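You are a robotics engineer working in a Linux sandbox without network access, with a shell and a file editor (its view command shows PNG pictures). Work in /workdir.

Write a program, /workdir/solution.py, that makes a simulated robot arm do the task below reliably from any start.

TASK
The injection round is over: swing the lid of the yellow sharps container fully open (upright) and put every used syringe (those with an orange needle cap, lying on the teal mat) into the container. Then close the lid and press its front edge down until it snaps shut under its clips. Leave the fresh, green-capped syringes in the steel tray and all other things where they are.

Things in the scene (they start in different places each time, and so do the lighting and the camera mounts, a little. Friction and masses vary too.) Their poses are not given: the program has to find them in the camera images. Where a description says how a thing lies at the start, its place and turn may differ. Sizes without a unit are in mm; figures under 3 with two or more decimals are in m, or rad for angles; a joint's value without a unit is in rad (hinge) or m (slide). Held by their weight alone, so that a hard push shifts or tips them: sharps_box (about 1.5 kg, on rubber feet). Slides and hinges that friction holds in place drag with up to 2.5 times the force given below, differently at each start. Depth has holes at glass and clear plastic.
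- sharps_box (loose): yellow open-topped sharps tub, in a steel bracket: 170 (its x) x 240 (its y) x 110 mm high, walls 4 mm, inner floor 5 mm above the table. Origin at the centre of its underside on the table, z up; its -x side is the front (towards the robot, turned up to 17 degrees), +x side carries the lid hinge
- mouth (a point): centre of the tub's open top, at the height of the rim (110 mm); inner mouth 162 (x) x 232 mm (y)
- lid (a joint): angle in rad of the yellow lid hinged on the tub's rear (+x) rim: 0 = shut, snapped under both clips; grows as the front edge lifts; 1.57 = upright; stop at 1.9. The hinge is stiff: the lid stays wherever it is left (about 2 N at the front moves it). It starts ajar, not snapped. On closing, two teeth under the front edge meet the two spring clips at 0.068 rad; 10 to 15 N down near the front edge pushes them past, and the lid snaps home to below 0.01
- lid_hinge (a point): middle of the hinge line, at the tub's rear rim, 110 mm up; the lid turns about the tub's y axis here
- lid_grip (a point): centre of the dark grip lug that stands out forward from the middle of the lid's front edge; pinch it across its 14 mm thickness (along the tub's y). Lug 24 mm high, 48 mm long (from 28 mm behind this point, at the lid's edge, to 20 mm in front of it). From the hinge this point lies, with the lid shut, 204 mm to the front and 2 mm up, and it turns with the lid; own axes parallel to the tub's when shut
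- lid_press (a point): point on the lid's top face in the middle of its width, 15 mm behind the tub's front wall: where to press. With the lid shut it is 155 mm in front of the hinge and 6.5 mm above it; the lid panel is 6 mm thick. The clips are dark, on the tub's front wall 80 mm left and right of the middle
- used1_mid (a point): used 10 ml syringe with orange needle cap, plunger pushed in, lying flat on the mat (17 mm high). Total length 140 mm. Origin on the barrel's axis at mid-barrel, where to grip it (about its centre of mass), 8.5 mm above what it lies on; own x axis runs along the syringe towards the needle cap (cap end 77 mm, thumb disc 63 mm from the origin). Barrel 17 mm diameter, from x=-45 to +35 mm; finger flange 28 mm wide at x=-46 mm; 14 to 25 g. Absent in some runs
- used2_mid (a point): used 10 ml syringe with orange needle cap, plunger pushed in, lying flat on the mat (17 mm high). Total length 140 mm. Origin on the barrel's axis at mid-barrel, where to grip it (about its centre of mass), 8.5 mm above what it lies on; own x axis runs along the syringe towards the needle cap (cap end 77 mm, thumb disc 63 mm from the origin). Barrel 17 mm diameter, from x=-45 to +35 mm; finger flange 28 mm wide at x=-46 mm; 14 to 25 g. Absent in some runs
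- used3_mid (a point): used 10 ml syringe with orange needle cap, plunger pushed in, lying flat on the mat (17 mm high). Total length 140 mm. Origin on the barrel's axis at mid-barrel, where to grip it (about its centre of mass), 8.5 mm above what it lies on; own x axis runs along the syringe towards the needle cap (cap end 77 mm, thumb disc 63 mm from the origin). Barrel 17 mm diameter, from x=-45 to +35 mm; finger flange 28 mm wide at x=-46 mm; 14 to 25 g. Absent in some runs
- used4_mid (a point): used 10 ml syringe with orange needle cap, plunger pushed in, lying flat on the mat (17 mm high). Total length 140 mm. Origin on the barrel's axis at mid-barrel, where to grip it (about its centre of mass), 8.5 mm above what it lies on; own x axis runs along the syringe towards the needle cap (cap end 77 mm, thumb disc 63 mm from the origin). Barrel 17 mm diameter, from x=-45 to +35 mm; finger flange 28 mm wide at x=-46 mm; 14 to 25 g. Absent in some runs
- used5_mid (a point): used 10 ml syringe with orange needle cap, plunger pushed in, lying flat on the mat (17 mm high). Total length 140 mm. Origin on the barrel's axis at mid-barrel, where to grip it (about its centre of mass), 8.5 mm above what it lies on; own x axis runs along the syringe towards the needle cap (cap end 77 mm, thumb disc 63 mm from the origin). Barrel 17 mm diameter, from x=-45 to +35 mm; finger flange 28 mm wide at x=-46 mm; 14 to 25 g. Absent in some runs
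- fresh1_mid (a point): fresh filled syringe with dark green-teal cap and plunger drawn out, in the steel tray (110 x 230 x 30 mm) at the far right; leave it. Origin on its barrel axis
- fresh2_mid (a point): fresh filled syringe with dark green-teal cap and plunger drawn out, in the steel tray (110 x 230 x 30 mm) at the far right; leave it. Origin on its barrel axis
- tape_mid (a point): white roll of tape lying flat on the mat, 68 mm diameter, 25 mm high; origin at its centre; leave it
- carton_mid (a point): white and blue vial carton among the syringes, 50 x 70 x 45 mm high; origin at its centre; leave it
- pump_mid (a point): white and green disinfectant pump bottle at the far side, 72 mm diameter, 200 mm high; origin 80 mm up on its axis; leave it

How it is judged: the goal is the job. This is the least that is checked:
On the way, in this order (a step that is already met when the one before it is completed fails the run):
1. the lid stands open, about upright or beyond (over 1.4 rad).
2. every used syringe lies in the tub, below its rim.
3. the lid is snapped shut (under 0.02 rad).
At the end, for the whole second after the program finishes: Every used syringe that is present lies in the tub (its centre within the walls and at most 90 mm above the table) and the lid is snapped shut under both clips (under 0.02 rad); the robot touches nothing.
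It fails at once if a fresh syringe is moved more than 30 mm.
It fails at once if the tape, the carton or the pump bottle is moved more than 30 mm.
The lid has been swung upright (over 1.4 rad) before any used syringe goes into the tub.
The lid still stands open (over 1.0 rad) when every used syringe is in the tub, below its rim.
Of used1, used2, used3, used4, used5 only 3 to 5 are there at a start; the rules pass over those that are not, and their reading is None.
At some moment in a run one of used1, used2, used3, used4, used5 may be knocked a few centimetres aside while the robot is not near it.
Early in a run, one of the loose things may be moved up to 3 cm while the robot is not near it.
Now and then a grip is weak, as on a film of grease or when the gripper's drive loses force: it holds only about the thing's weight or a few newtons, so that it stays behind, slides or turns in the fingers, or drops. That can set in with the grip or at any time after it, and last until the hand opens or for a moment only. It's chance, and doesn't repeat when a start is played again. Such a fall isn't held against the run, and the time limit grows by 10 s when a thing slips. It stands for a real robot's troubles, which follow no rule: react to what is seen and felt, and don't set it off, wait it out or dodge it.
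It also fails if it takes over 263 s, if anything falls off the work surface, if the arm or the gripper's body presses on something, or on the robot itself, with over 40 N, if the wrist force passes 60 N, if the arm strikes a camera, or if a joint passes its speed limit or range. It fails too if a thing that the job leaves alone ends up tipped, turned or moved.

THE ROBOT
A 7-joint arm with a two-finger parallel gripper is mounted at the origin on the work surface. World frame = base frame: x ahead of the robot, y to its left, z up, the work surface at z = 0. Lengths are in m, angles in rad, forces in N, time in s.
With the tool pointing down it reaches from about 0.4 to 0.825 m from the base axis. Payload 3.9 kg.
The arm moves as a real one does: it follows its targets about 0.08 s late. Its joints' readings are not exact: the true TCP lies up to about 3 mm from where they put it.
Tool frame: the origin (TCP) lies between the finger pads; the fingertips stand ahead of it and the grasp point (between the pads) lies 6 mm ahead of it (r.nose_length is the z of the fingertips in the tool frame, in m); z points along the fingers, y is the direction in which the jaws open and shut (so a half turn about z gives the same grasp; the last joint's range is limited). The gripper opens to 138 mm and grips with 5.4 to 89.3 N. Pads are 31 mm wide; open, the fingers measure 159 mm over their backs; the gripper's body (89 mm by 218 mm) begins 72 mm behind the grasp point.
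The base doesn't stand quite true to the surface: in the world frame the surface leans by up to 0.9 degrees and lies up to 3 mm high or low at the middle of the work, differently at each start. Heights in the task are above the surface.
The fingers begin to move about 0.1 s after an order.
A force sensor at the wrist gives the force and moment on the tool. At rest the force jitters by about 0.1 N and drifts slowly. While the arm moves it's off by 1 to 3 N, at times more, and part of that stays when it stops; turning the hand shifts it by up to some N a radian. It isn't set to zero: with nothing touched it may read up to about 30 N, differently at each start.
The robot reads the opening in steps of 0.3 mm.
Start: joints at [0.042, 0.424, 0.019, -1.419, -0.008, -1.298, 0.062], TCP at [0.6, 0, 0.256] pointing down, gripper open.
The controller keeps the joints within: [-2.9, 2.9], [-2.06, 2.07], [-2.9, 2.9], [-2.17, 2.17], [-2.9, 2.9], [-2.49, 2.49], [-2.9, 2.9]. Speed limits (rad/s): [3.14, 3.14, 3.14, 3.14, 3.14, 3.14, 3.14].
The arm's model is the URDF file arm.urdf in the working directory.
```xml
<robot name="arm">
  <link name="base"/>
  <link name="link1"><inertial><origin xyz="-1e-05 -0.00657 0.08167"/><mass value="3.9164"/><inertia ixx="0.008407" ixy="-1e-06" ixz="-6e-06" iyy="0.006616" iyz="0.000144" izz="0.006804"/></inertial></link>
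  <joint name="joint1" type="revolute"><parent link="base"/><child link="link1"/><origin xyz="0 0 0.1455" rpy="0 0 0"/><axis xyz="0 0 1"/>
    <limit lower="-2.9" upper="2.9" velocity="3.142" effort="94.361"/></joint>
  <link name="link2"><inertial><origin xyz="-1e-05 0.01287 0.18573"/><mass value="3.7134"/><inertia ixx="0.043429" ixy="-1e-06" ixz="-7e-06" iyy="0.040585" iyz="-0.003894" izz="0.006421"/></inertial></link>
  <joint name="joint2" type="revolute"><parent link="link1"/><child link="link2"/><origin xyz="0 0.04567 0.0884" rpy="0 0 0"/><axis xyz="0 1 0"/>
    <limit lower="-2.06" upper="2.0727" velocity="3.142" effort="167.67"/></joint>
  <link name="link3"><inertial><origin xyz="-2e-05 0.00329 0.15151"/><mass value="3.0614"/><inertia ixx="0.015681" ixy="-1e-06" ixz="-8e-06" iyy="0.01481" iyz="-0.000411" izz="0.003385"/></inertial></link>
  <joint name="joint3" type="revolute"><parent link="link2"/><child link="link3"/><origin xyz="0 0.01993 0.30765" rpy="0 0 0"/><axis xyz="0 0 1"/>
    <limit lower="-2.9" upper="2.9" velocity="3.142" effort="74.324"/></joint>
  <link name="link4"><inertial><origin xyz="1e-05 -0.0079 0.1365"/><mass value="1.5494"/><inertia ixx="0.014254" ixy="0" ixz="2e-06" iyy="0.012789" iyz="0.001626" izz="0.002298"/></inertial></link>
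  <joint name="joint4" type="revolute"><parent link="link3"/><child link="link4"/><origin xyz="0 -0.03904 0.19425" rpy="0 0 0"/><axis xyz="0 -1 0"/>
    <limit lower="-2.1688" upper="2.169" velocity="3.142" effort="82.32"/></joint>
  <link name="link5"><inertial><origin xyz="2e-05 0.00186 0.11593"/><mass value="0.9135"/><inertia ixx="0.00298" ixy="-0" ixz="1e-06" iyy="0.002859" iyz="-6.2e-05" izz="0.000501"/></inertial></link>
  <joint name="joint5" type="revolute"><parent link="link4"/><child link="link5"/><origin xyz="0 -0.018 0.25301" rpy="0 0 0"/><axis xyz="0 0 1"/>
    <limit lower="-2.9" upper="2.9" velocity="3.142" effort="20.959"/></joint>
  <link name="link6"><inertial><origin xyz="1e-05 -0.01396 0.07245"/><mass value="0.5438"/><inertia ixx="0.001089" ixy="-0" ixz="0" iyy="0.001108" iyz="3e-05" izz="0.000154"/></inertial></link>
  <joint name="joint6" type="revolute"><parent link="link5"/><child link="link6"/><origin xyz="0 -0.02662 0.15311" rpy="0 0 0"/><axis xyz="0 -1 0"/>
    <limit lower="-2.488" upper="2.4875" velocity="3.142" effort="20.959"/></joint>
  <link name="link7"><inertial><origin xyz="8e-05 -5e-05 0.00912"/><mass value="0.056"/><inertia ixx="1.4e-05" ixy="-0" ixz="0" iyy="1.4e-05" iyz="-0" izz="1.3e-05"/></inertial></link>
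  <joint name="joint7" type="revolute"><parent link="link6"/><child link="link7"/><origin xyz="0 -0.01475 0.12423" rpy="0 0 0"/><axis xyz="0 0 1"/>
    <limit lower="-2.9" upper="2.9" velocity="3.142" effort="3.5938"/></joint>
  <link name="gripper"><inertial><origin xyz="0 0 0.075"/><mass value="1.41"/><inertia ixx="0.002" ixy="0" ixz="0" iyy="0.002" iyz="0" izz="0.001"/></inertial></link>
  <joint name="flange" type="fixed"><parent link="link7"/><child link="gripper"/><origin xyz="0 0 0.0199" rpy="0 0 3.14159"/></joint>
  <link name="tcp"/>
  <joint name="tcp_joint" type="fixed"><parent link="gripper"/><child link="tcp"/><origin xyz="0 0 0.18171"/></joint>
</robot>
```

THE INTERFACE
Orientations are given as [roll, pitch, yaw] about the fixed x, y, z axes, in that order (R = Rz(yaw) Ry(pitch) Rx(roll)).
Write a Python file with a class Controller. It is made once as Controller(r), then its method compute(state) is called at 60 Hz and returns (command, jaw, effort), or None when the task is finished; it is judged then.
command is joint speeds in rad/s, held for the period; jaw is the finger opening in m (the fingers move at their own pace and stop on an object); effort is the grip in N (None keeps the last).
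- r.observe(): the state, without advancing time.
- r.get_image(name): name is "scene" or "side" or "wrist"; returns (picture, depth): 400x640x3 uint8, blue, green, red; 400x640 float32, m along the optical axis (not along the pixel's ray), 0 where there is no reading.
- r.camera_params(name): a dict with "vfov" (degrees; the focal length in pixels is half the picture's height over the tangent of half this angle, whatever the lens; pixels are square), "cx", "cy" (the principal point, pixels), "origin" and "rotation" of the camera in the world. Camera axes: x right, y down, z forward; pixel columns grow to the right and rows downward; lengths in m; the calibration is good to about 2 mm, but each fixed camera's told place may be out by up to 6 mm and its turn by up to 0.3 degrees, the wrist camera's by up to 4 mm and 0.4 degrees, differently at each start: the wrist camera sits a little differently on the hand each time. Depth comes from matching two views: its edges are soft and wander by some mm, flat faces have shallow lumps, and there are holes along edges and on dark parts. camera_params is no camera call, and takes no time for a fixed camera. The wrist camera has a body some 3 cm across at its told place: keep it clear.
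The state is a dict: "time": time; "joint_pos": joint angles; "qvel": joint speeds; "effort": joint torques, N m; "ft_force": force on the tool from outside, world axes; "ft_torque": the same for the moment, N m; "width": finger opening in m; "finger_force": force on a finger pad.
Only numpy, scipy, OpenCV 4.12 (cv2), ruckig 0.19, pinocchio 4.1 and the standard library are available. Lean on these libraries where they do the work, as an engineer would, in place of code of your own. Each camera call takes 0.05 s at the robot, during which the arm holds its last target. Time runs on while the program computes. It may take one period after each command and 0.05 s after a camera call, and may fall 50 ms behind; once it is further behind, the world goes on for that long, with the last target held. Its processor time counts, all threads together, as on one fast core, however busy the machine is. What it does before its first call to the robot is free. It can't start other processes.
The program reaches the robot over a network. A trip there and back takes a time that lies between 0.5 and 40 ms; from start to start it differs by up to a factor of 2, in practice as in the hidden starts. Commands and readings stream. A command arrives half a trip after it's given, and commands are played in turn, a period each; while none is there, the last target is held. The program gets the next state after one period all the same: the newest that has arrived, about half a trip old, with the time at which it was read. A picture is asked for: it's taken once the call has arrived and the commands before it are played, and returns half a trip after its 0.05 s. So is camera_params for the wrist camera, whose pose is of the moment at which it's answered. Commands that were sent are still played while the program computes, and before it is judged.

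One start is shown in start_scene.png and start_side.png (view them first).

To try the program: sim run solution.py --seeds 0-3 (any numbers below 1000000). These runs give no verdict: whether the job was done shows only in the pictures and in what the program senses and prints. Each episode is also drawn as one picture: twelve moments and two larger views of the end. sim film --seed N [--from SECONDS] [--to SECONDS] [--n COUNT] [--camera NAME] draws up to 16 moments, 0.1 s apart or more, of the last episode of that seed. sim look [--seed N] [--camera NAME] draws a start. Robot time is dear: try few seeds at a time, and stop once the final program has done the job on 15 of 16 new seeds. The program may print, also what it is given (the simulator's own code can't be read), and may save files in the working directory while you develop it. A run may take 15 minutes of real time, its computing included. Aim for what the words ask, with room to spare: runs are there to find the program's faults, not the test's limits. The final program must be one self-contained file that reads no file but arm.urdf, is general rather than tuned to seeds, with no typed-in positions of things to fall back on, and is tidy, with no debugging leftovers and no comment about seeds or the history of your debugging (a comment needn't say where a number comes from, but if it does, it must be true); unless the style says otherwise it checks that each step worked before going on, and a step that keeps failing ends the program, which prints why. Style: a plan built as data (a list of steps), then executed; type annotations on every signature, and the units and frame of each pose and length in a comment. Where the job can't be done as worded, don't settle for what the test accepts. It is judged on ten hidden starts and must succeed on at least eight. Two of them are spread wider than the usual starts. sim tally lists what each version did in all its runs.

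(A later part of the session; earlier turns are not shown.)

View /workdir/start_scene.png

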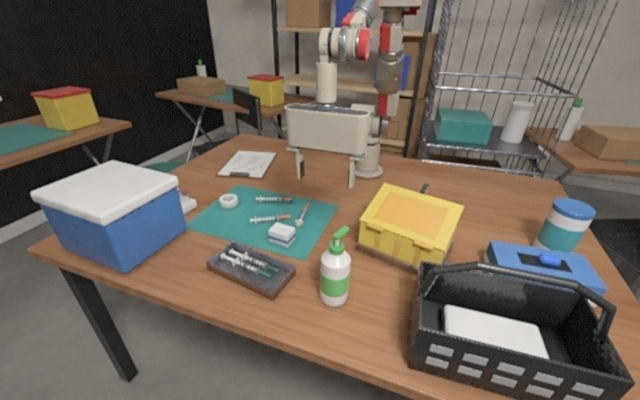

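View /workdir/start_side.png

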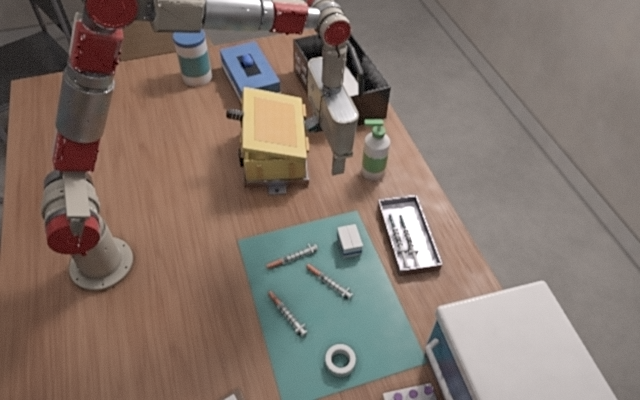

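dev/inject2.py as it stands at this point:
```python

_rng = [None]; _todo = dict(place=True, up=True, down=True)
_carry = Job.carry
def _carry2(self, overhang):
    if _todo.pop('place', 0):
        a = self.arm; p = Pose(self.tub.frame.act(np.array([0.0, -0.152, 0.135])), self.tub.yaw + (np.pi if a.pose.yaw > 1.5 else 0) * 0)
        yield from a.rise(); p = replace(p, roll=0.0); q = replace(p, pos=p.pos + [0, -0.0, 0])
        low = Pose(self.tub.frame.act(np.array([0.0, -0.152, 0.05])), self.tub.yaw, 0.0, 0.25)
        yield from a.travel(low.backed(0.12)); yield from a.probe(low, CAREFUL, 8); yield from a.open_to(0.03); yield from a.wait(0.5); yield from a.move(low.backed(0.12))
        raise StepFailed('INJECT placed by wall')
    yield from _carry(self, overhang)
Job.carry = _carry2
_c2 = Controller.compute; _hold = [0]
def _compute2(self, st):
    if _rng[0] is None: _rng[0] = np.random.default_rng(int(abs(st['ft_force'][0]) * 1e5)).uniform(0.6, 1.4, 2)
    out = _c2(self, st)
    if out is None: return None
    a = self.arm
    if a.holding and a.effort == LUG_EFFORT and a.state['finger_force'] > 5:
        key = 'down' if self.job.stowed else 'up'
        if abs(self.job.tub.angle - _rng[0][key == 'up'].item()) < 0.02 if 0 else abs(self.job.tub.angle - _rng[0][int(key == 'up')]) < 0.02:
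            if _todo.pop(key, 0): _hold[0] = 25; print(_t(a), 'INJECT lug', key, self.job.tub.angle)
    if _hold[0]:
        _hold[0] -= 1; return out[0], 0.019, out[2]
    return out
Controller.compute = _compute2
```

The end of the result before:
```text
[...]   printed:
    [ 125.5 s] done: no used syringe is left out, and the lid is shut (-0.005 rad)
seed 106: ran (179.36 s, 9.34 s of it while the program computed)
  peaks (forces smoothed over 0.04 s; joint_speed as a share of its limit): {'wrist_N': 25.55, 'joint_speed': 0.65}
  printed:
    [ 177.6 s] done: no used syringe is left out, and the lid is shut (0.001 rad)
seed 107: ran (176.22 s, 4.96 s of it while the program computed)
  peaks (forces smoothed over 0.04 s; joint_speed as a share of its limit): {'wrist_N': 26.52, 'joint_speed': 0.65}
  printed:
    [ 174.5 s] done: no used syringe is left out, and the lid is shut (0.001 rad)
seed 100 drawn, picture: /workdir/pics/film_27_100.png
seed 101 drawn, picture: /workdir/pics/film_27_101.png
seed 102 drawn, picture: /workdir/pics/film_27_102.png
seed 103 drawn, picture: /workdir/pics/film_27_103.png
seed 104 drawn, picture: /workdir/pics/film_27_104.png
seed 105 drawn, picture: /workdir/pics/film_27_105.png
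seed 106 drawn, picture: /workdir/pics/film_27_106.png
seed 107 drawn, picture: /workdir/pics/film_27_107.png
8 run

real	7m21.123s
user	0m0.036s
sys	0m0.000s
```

```bash
cd /workdir; for s in 100 101 102 103 104 105 106 107; do sim film --seed $s --n 2 --camera side; done; python -c "
import cv2,glob
for f in sorted(glob.glob('pics/part_*_10?.png')): print(f,cv2.imread(f).shape)"
```

```text
picture: /workdir/pics/part_1_100.png
picture: /workdir/pics/part_2_101.png
picture: /workdir/pics/part_3_102.png
picture: /workdir/pics/part_4_103.png
picture: /workdir/pics/part_5_104.png
picture: /workdir/pics/part_6_105.png
picture: /workdir/pics/part_7_106.png
picture: /workdir/pics/part_8_107.png
pics/part_1_100.png (450, 1200, 3)
pics/part_2_101.png (450, 1200, 3)
pics/part_3_102.png (450, 1200, 3)
pics/part_4_103.png (450, 1200, 3)
pics/part_5_104.png (450, 1200, 3)
pics/part_6_105.png (450, 1200, 3)
pics/part_7_106.png (450, 1200, 3)
pics/part_8_107.png (450, 1200, 3)
```

```bash
cd /workdir; cat > dev/cmp.py <<'E'
import cv2,glob,sys,numpy as np
rows=[]
for s in sys.argv[1:]:
    im=cv2.imread(sorted(glob.glob(f'pics/part_*_{s}.png'))[-1]); a,b=im[:,:600],im[:,600:]
    rows.append(np.hstack([a,b,np.clip(cv2.absdiff(a,b).astype(int)*3,0,255).astype(np.uint8)]))
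cv2.imwrite('dev/v.png',np.vstack(rows))
E
python dev/cmp.py 100 101 102 103; cp dev/v.png dev/v1.png; python dev/cmp.py 104 105 106 107
```

View /workdir/dev/v1.png

View /workdir/dev/v.png

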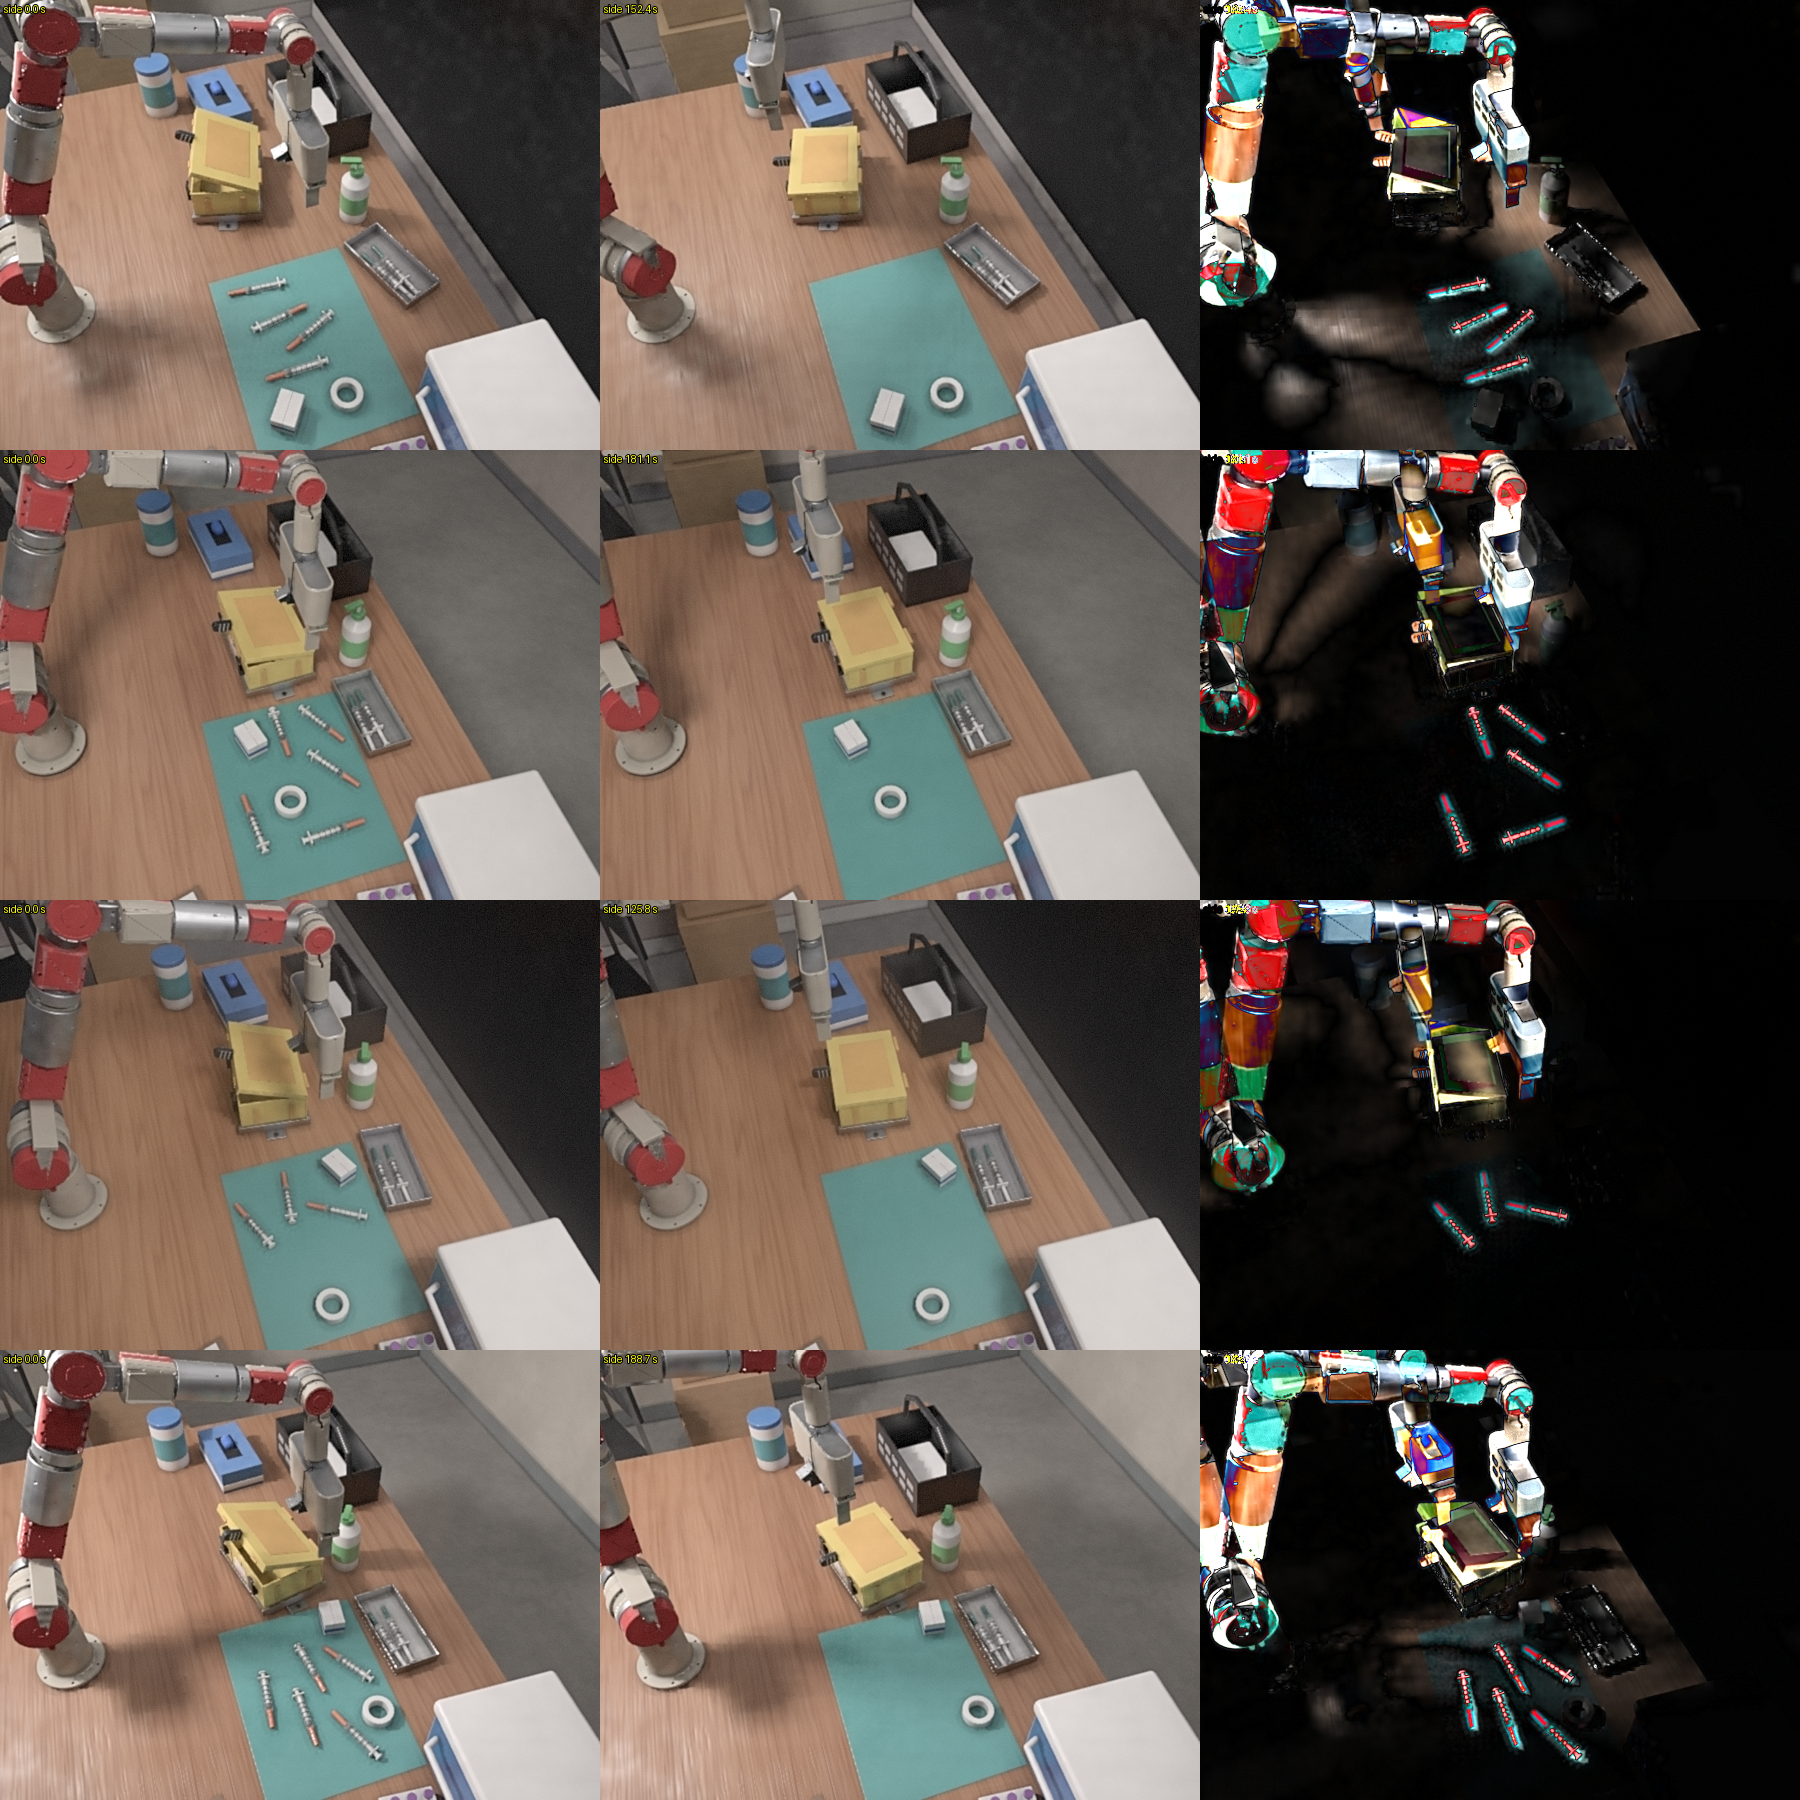

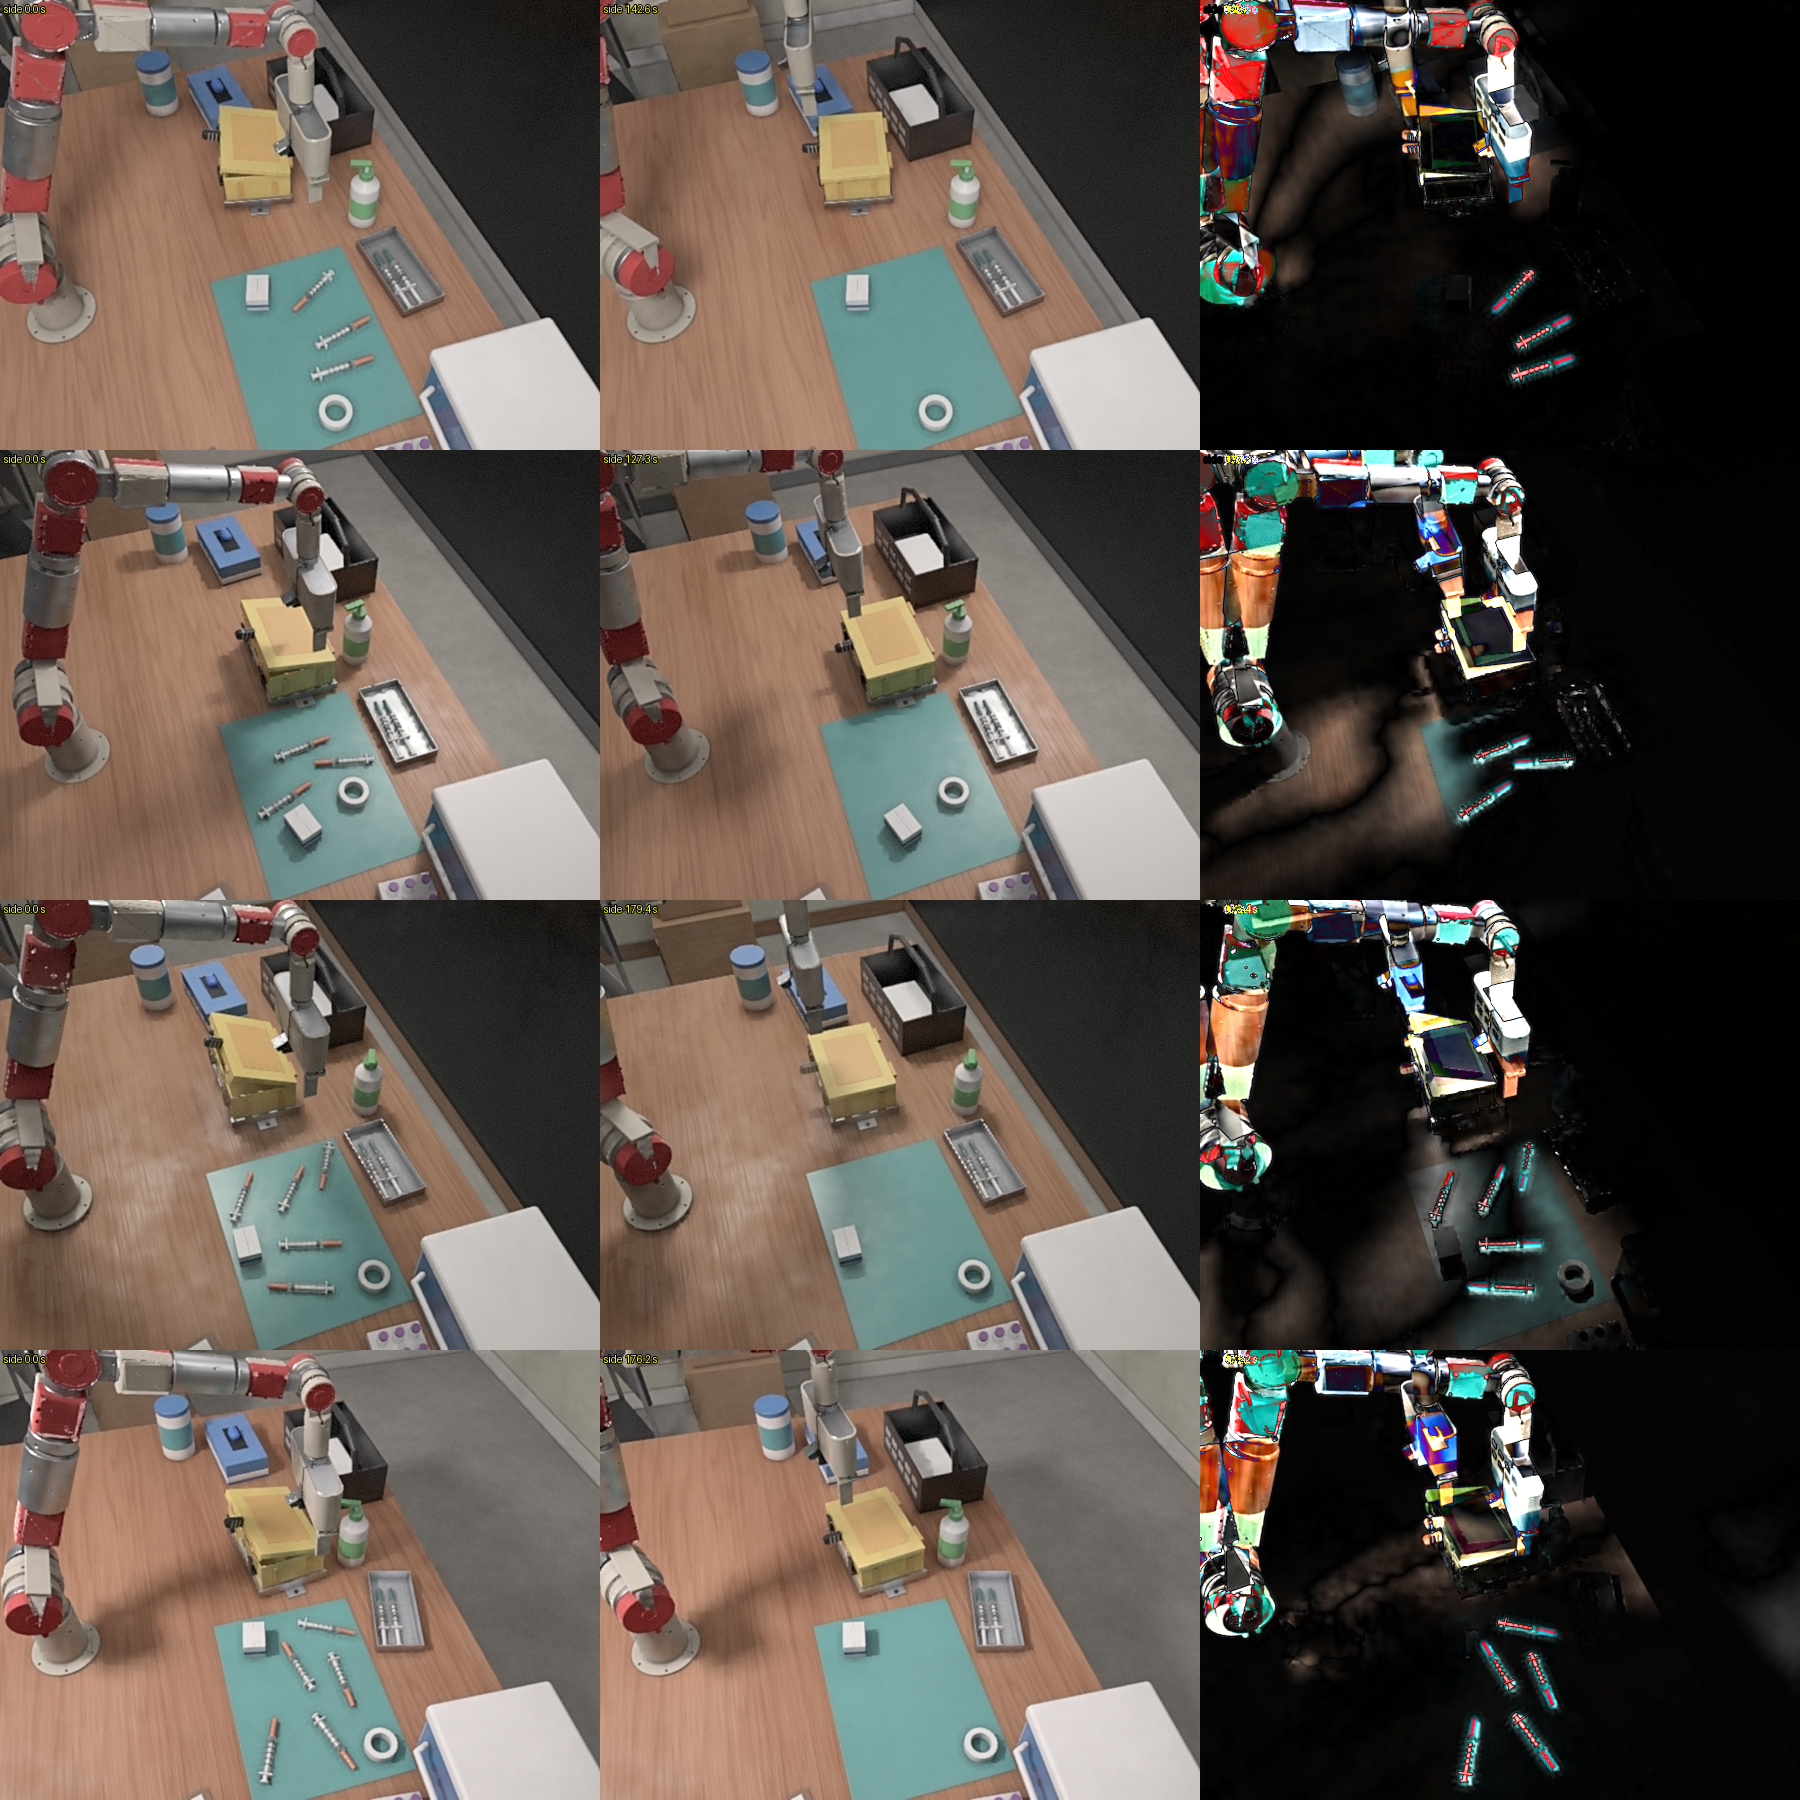

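```bash
cd /workdir; rm -f dev/data/r*.pkl; sed 's/place=True, up=True, down=True/place=True/' dev/inject2.py > /tmp/i.py; cat solution.py dev/hooks.py /tmp/i.py > dev/dbg.py; sim run dev/dbg.py --seeds 15 | grep -v ' tub \['
```

```text
seed 15: ran (189.62 s, 8.22 s of it while the program computed)
  peaks (forces smoothed over 0.04 s; joint_speed as a share of its limit): {'wrist_N': 26.23, 'joint_speed': 0.64}
  printed:
    shift [0.0006 0.0042 0.0035]
    [   0.8 s] calibrate the wrist camera: ok
    [   3.0 s] find the container and the mat: ok
    [   5.6 s] count the used syringes: ok
         13.1 grip 0.013886 20.00036512807128
    [  19.3 s] open the lid: ok
         24.8 grasp [ 0.4173 -0.1817  0.0159] 1.13 0.00 0.00 open 0.041 score 0.0080
         29.6 grip 0.016506000000000003 24.9273481965065
    [  40.2 s] stow syringe 1 of 3: try 1 failed: INJECT placed by wall
         47.0 grasp [ 0.5709 -0.3203  0.0141] 0.06 0.00 0.00 open 0.041 score 0.0080
         52.4 grip 0.016506000000000003 24.9588480591774
    [  64.8 s] stow syringe 1 of 3: ok
         71.8 grasp [ 0.6251 -0.1669  0.015 ] -0.65 0.00 0.00 open 0.041 score 0.0073
         76.5 grip 0.016506000000000003 24.920564889907837
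    [  88.7 s] stow syringe 2 of 3: ok
        103.2 touch 4.0 above goal 0.0076
        106.3 dragged [0.4482 0.1733 0.0054]
    [ 106.3 s] stow syringe 3 of 3: try 1 failed: the hand has no room, or no reach, to grip the syringe at [0.448 0.173 0.005]
        119.3 touch 4.0 above goal 0.0073
        122.7 dragged [0.4451 0.1567 0.0088]
    [ 122.7 s] stow syringe 3 of 3: try 2 failed: the hand has no room, or no reach, to grip the syringe at [0.445 0.157 0.009]
        130.4 grasp [0.4472 0.1407 0.0203] -0.16 0.00 0.24 open 0.023 score -0.0036
        135.5 grip 0.016506000000000003 24.993503987789154
    [ 148.2 s] stow syringe 3 of 3: ok
    [ 164.8 s] stow any that is left: ok
        171.9 grip 0.013886 19.999777045169704
    [ 178.4 s] lower the lid: ok
    [ 187.6 s] press the lid shut: ok
    [ 187.6 s] done: no used syringe is left out, and the lid is shut (0.005 rad)
    saved dev/data/r23075_919.pkl
seed 15 drawn, picture: /workdir/pics/film_28_15.png
1 run
```

```bash
cd /workdir; md5sum solution.py; sim run solution.py --seeds 108-115 | grep -v -e ': ok$' -e printed: -e drawn; for s in $(seq 108 115); do sim film --seed $s --n 2 --camera side >/dev/null; done; python dev/cmp.py 108 109 110 111; cp dev/v.png dev/v1.png; python dev/cmp.py 112 113 114 115
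```

View /workdir/dev/v1.png

View /workdir/dev/v.png

```text
a69df19cbebafefaf44759744bc7d69d  solution.py
seed 108: ran (155.37 s, 4.16 s of it while the program computed)
  peaks (forces smoothed over 0.04 s; joint_speed as a share of its limit): {'wrist_N': 26.08, 'joint_speed': 0.64}
    [ 153.6 s] done: no used syringe is left out, and the lid is shut (0.006 rad)
seed 109: ran (182.46 s, 7.62 s of it while the program computed)
  peaks (forces smoothed over 0.04 s; joint_speed as a share of its limit): {'wrist_N': 24.9, 'joint_speed': 0.64}
    [ 180.7 s] done: no used syringe is left out, and the lid is shut (-0.005 rad)
seed 110: ran (151.09 s, 3.79 s of it while the program computed)
  peaks (forces smoothed over 0.04 s; joint_speed as a share of its limit): {'wrist_N': 25.87, 'joint_speed': 0.63}
    [ 149.3 s] done: no used syringe is left out, and the lid is shut (0.006 rad)
seed 111: ran (151.01 s, 3.88 s of it while the program computed)
  peaks (forces smoothed over 0.04 s; joint_speed as a share of its limit): {'wrist_N': 26.47, 'joint_speed': 0.63}
    [ 149.3 s] done: no used syringe is left out, and the lid is shut (0.002 rad)
seed 112: ran (127.55 s, 2.74 s of it while the program computed)
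  peaks (forces smoothed over 0.04 s; joint_speed as a share of its limit): {'wrist_N': 26.31, 'joint_speed': 0.65}
    [ 125.8 s] done: no used syringe is left out, and the lid is shut (0.001 rad)
seed 113: ran (129.21 s, 2.67 s of it while the program computed)
  peaks (forces smoothed over 0.04 s; joint_speed as a share of its limit): {'wrist_N': 27.05, 'joint_speed': 0.65}
    [ 127.4 s] done: no used syringe is left out, and the lid is shut (0.006 rad)
seed 114: ran (131.26 s, 3.2 s of it while the program computed)
  peaks (forces smoothed over 0.04 s; joint_speed as a share of its limit): {'wrist_N': 26.73, 'joint_speed': 0.63}
    [ 129.4 s] done: no used syringe is left out, and the lid is shut (0.000 rad)
seed 115: ran (179.84 s, 4.09 s of it while the program computed)
  peaks (forces smoothed over 0.04 s; joint_speed as a share of its limit): {'wrist_N': 26.44, 'joint_speed': 0.65}
    [ 178.1 s] done: no used syringe is left out, and the lid is shut (0.001 rad)
8 run
```

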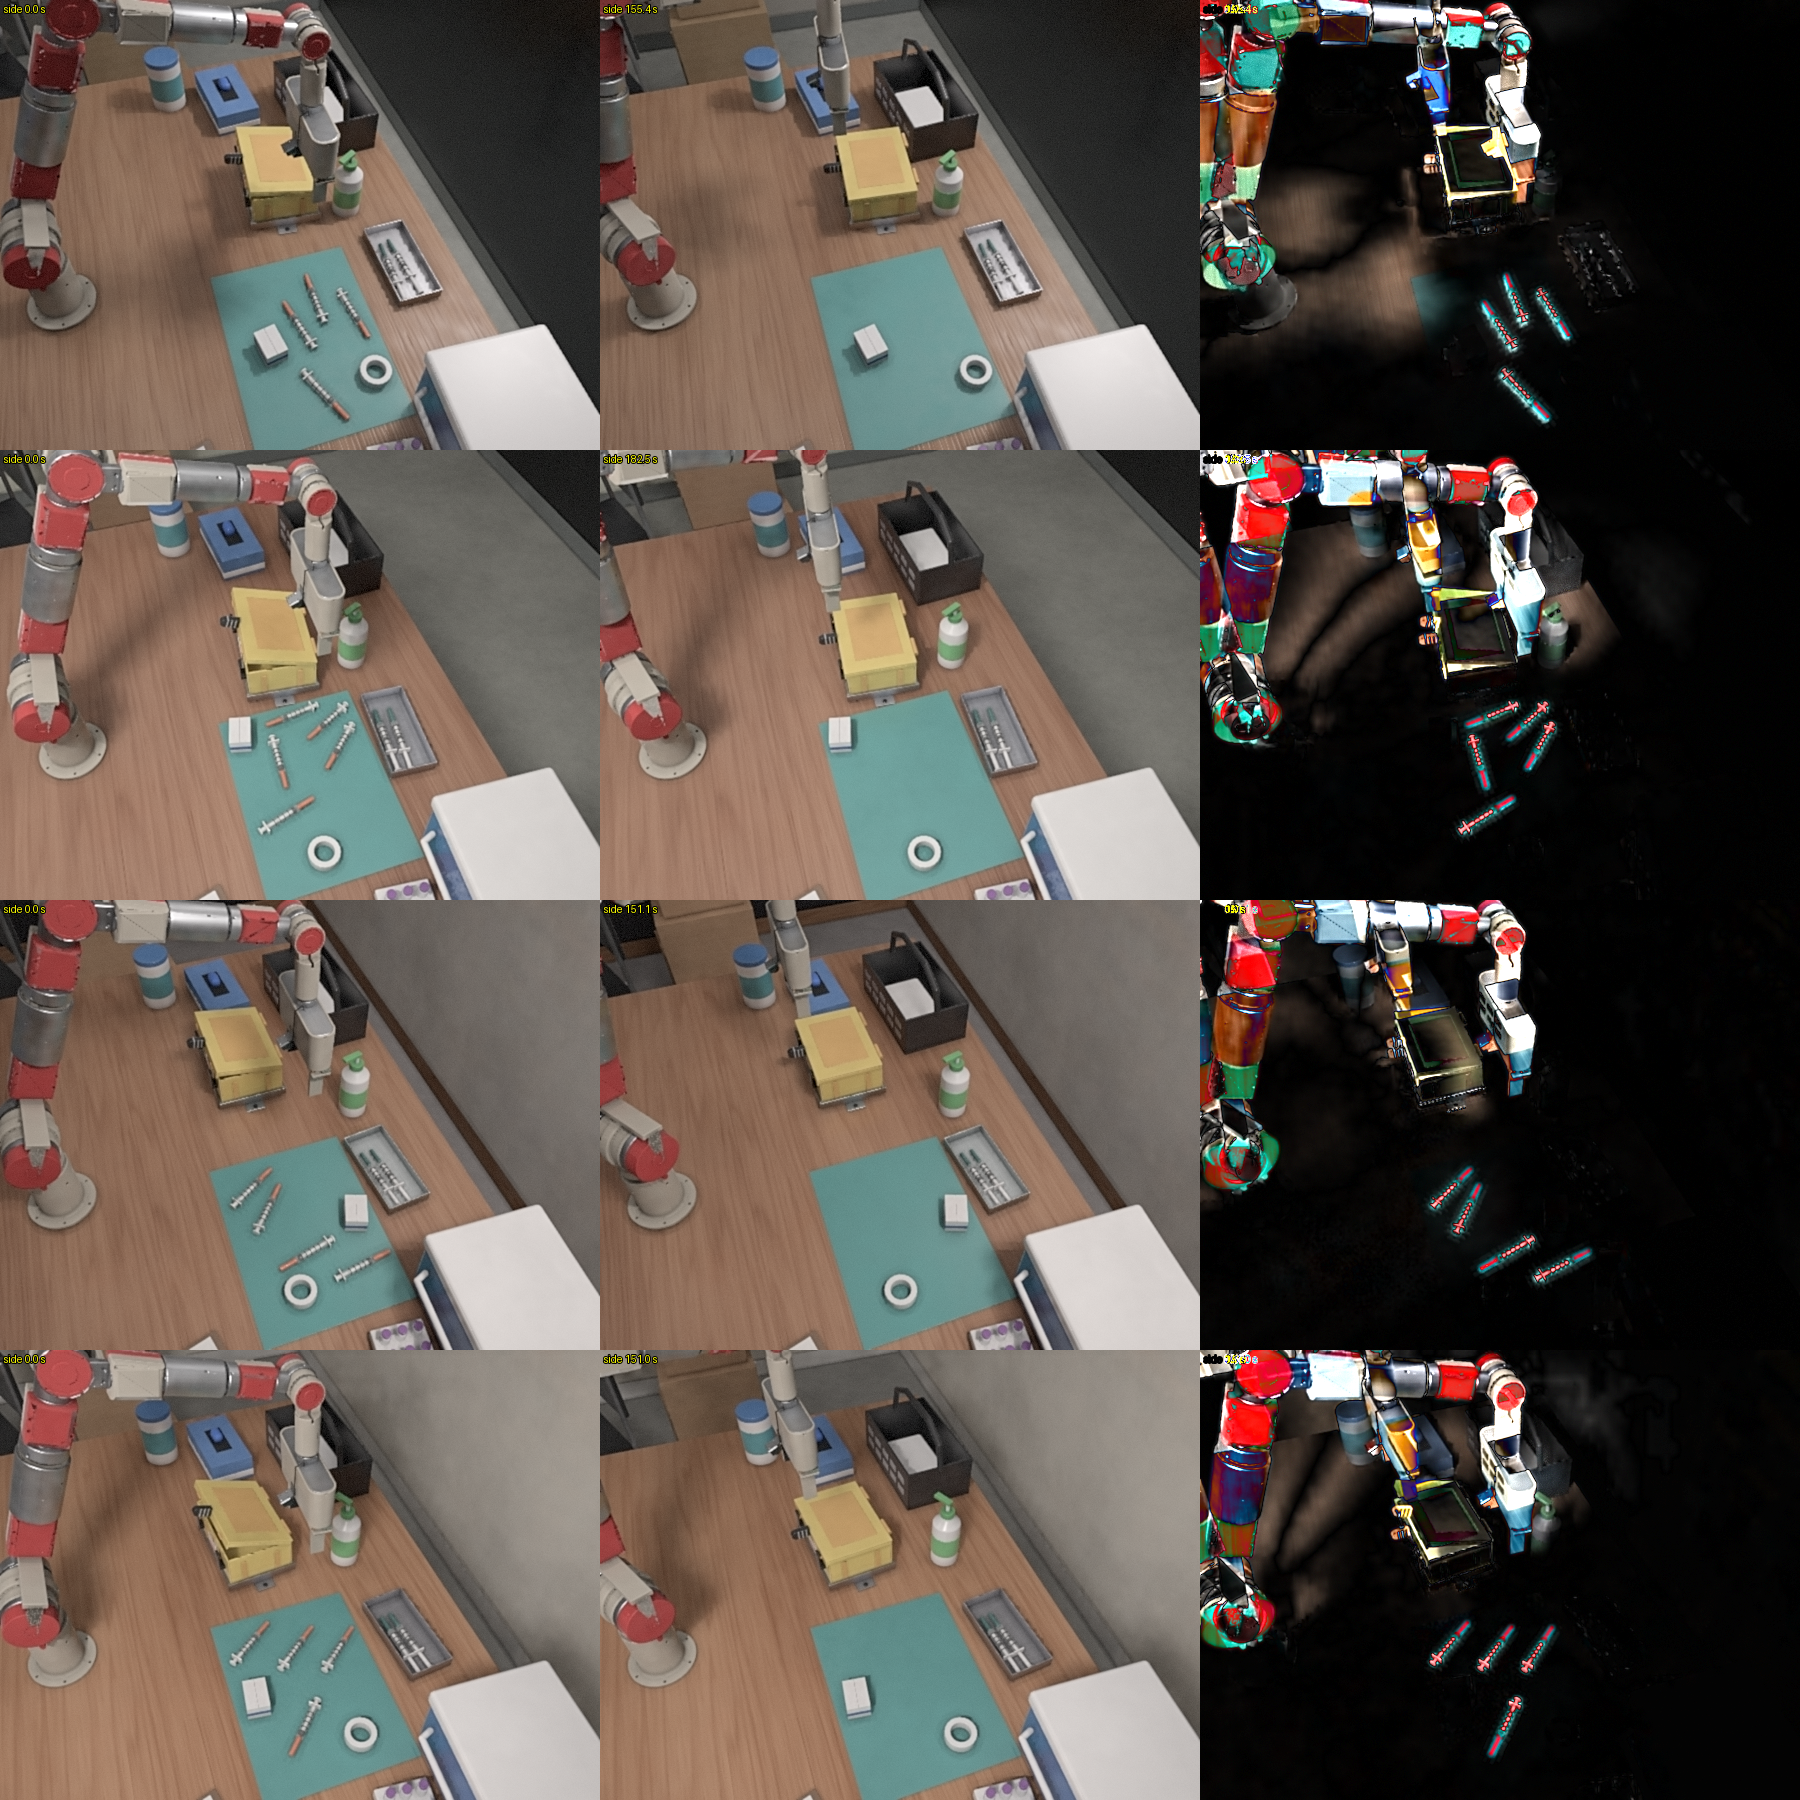

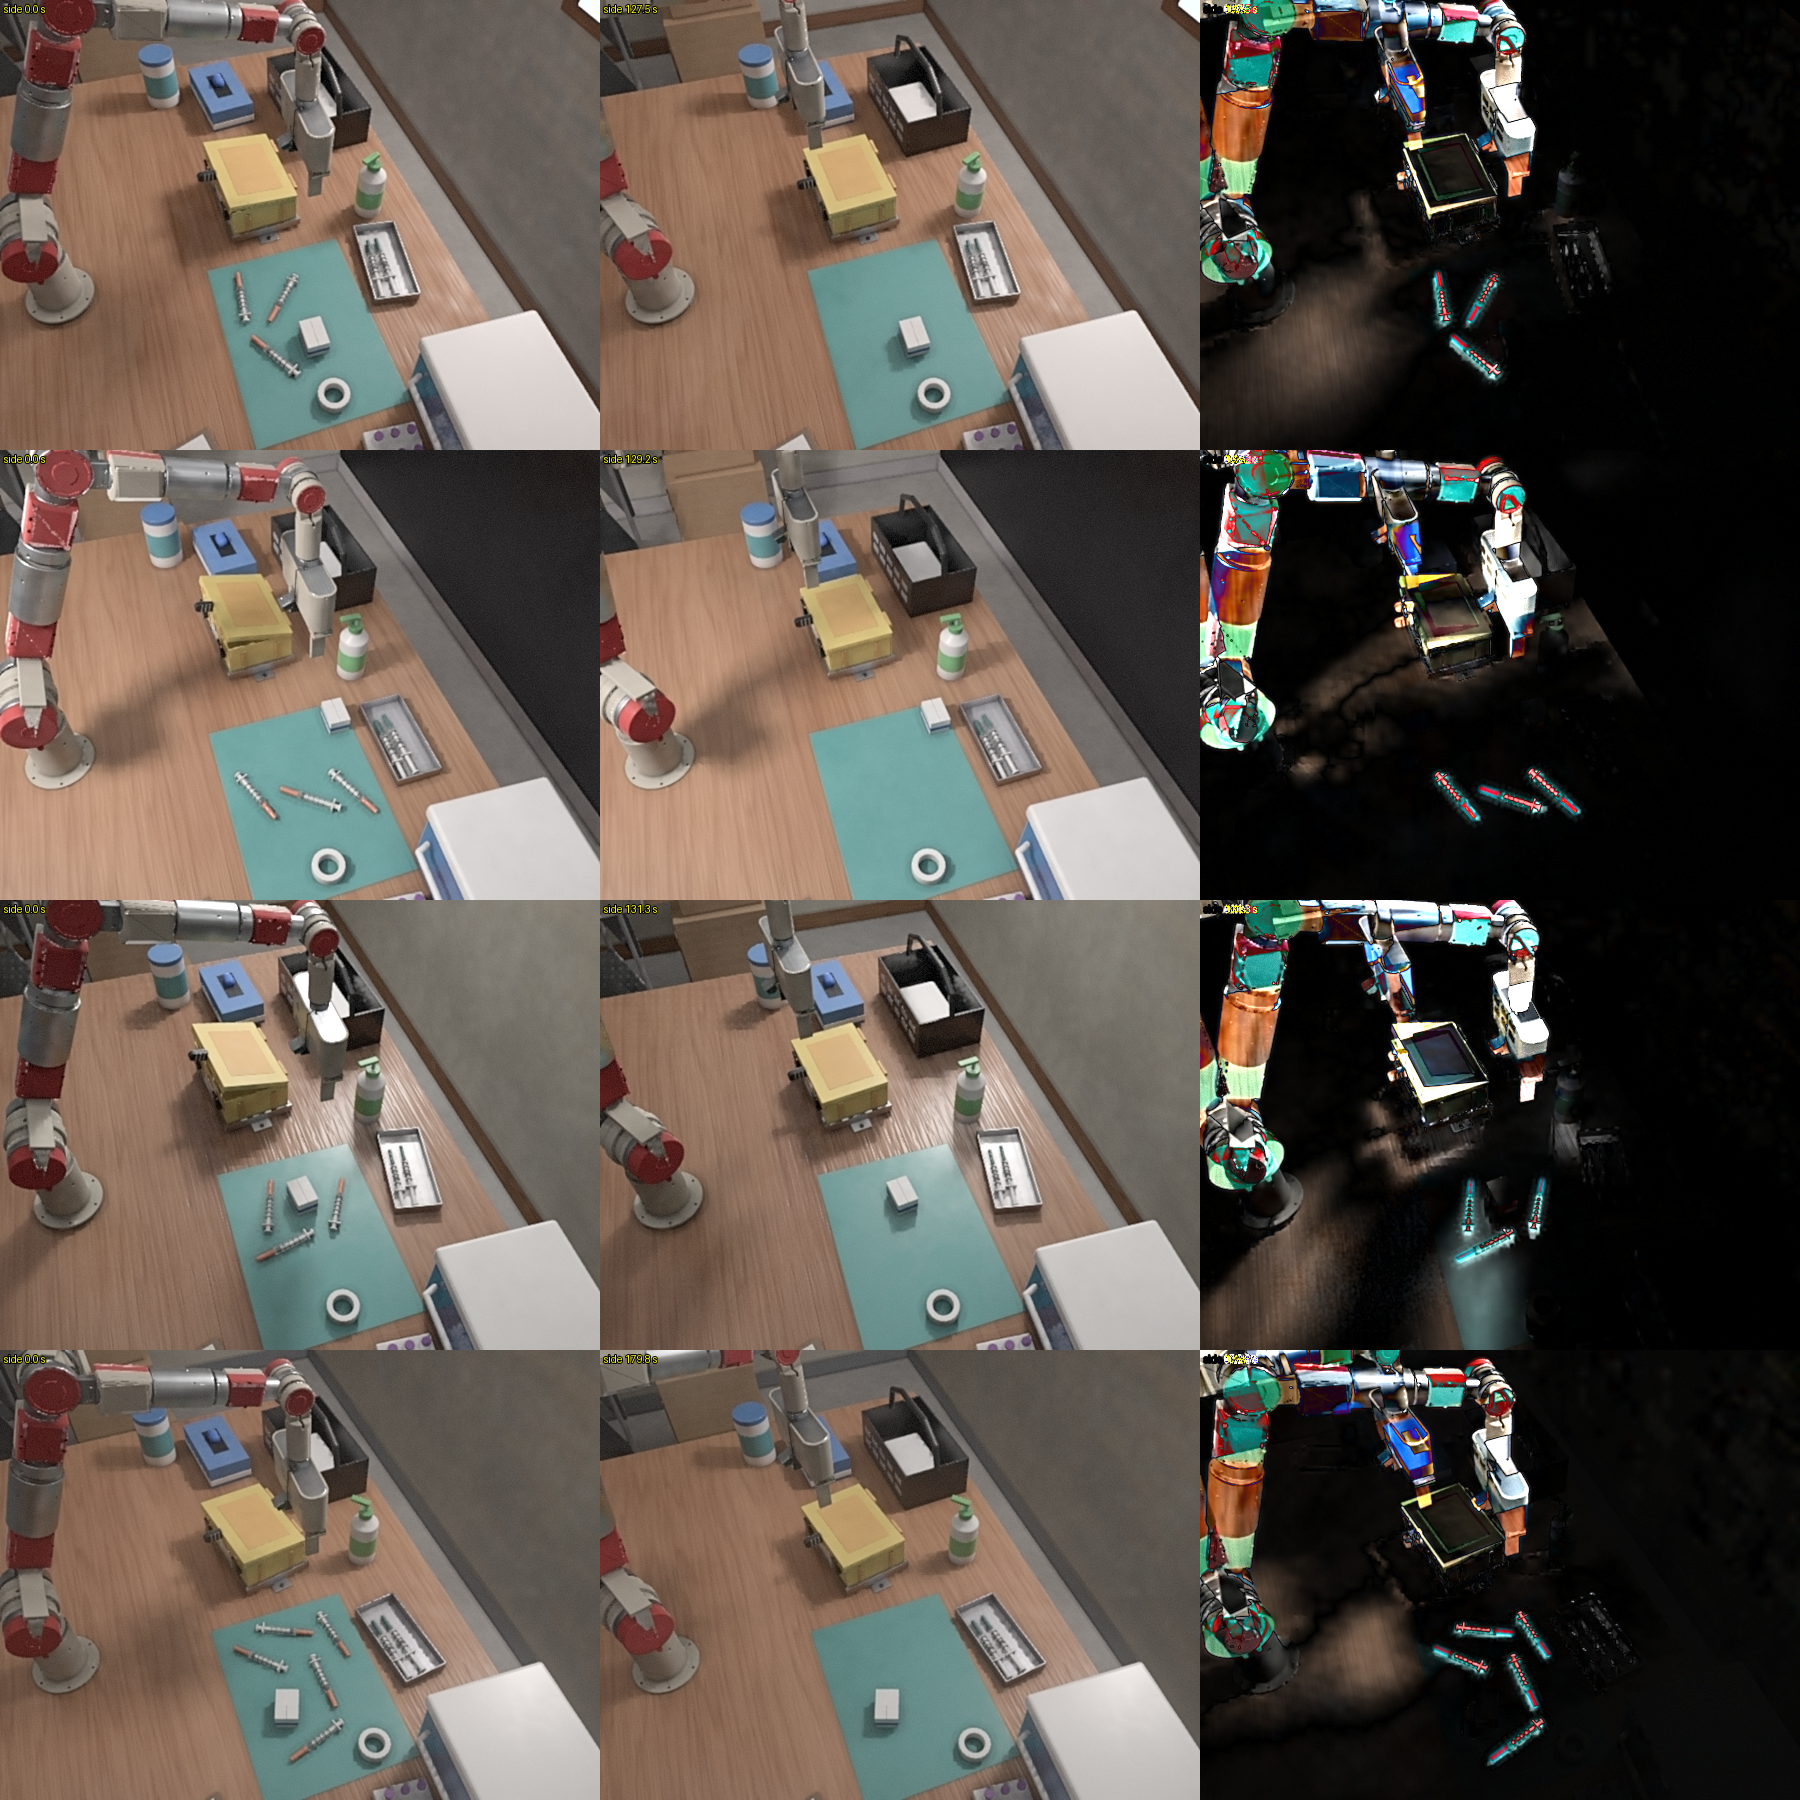

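```bash
cd /workdir; python - <<'E'
import ast
t=ast.parse(open('solution.py').read())
print([f.name for f in ast.walk(t) if isinstance(f,ast.FunctionDef) and (f.returns is None or any(a.annotation is None and a.arg!='self' for a in f.args.args))])
E
grep -n -i -E "pickle|open\(|debug|INJECT|dev/" solution.py; md5sum solution.py; sim tally; rm -rf dev/data __pycache__
```

```text
[]
926:    def check_lid_open(self) -> Motion:
a69df19cbebafefaf44759744bc7d69d  solution.py
version 1, dev/probe.py: 1 runs, on seeds 1; peak wrist force 0 N, highest fall 0 mm, largest shift of a thing to be left alone 0 mm
version 2, dev/probe2.py: 2 runs, on seeds 1-2; peak wrist force 5 N, highest fall 0 mm, largest shift of a thing to be left alone 0 mm
version 3, dev/dbg.py: 1 runs, on seeds 1; peak wrist force 26 N, highest fall 30 mm, largest shift of a thing to be left alone 0 mm
version 4, dev/dbg.py: 4 runs, on seeds 2-5; peak wrist force 27 N, highest fall 34 mm, largest shift of a thing to be left alone 0 mm
version 5, dev/dbg.py: 4 runs, on seeds 6-9; peak wrist force 26 N, highest fall 305 mm, largest shift of a thing to be left alone 0 mm
version 6, dev/dbg.py: 4 runs, on seeds 9-12; peak wrist force 26 N, highest fall 162 mm, largest shift of a thing to be left alone 0 mm
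version 7, dev/dbg.py: 3 runs, on seeds 13-15; peak wrist force 27 N, highest fall 28 mm, largest shift of a thing to be left alone 0 mm
version 8, solution.py as it stands: 16 runs, on seeds 100-115; peak wrist force 27 N, highest fall 34 mm, largest shift of a thing to be left alone 0 mm
version 9, dev/dbg.py: 1 runs, on seeds 15; peak wrist force 26 N, highest fall 34 mm, largest shift of a thing to be left alone 0 mm
```

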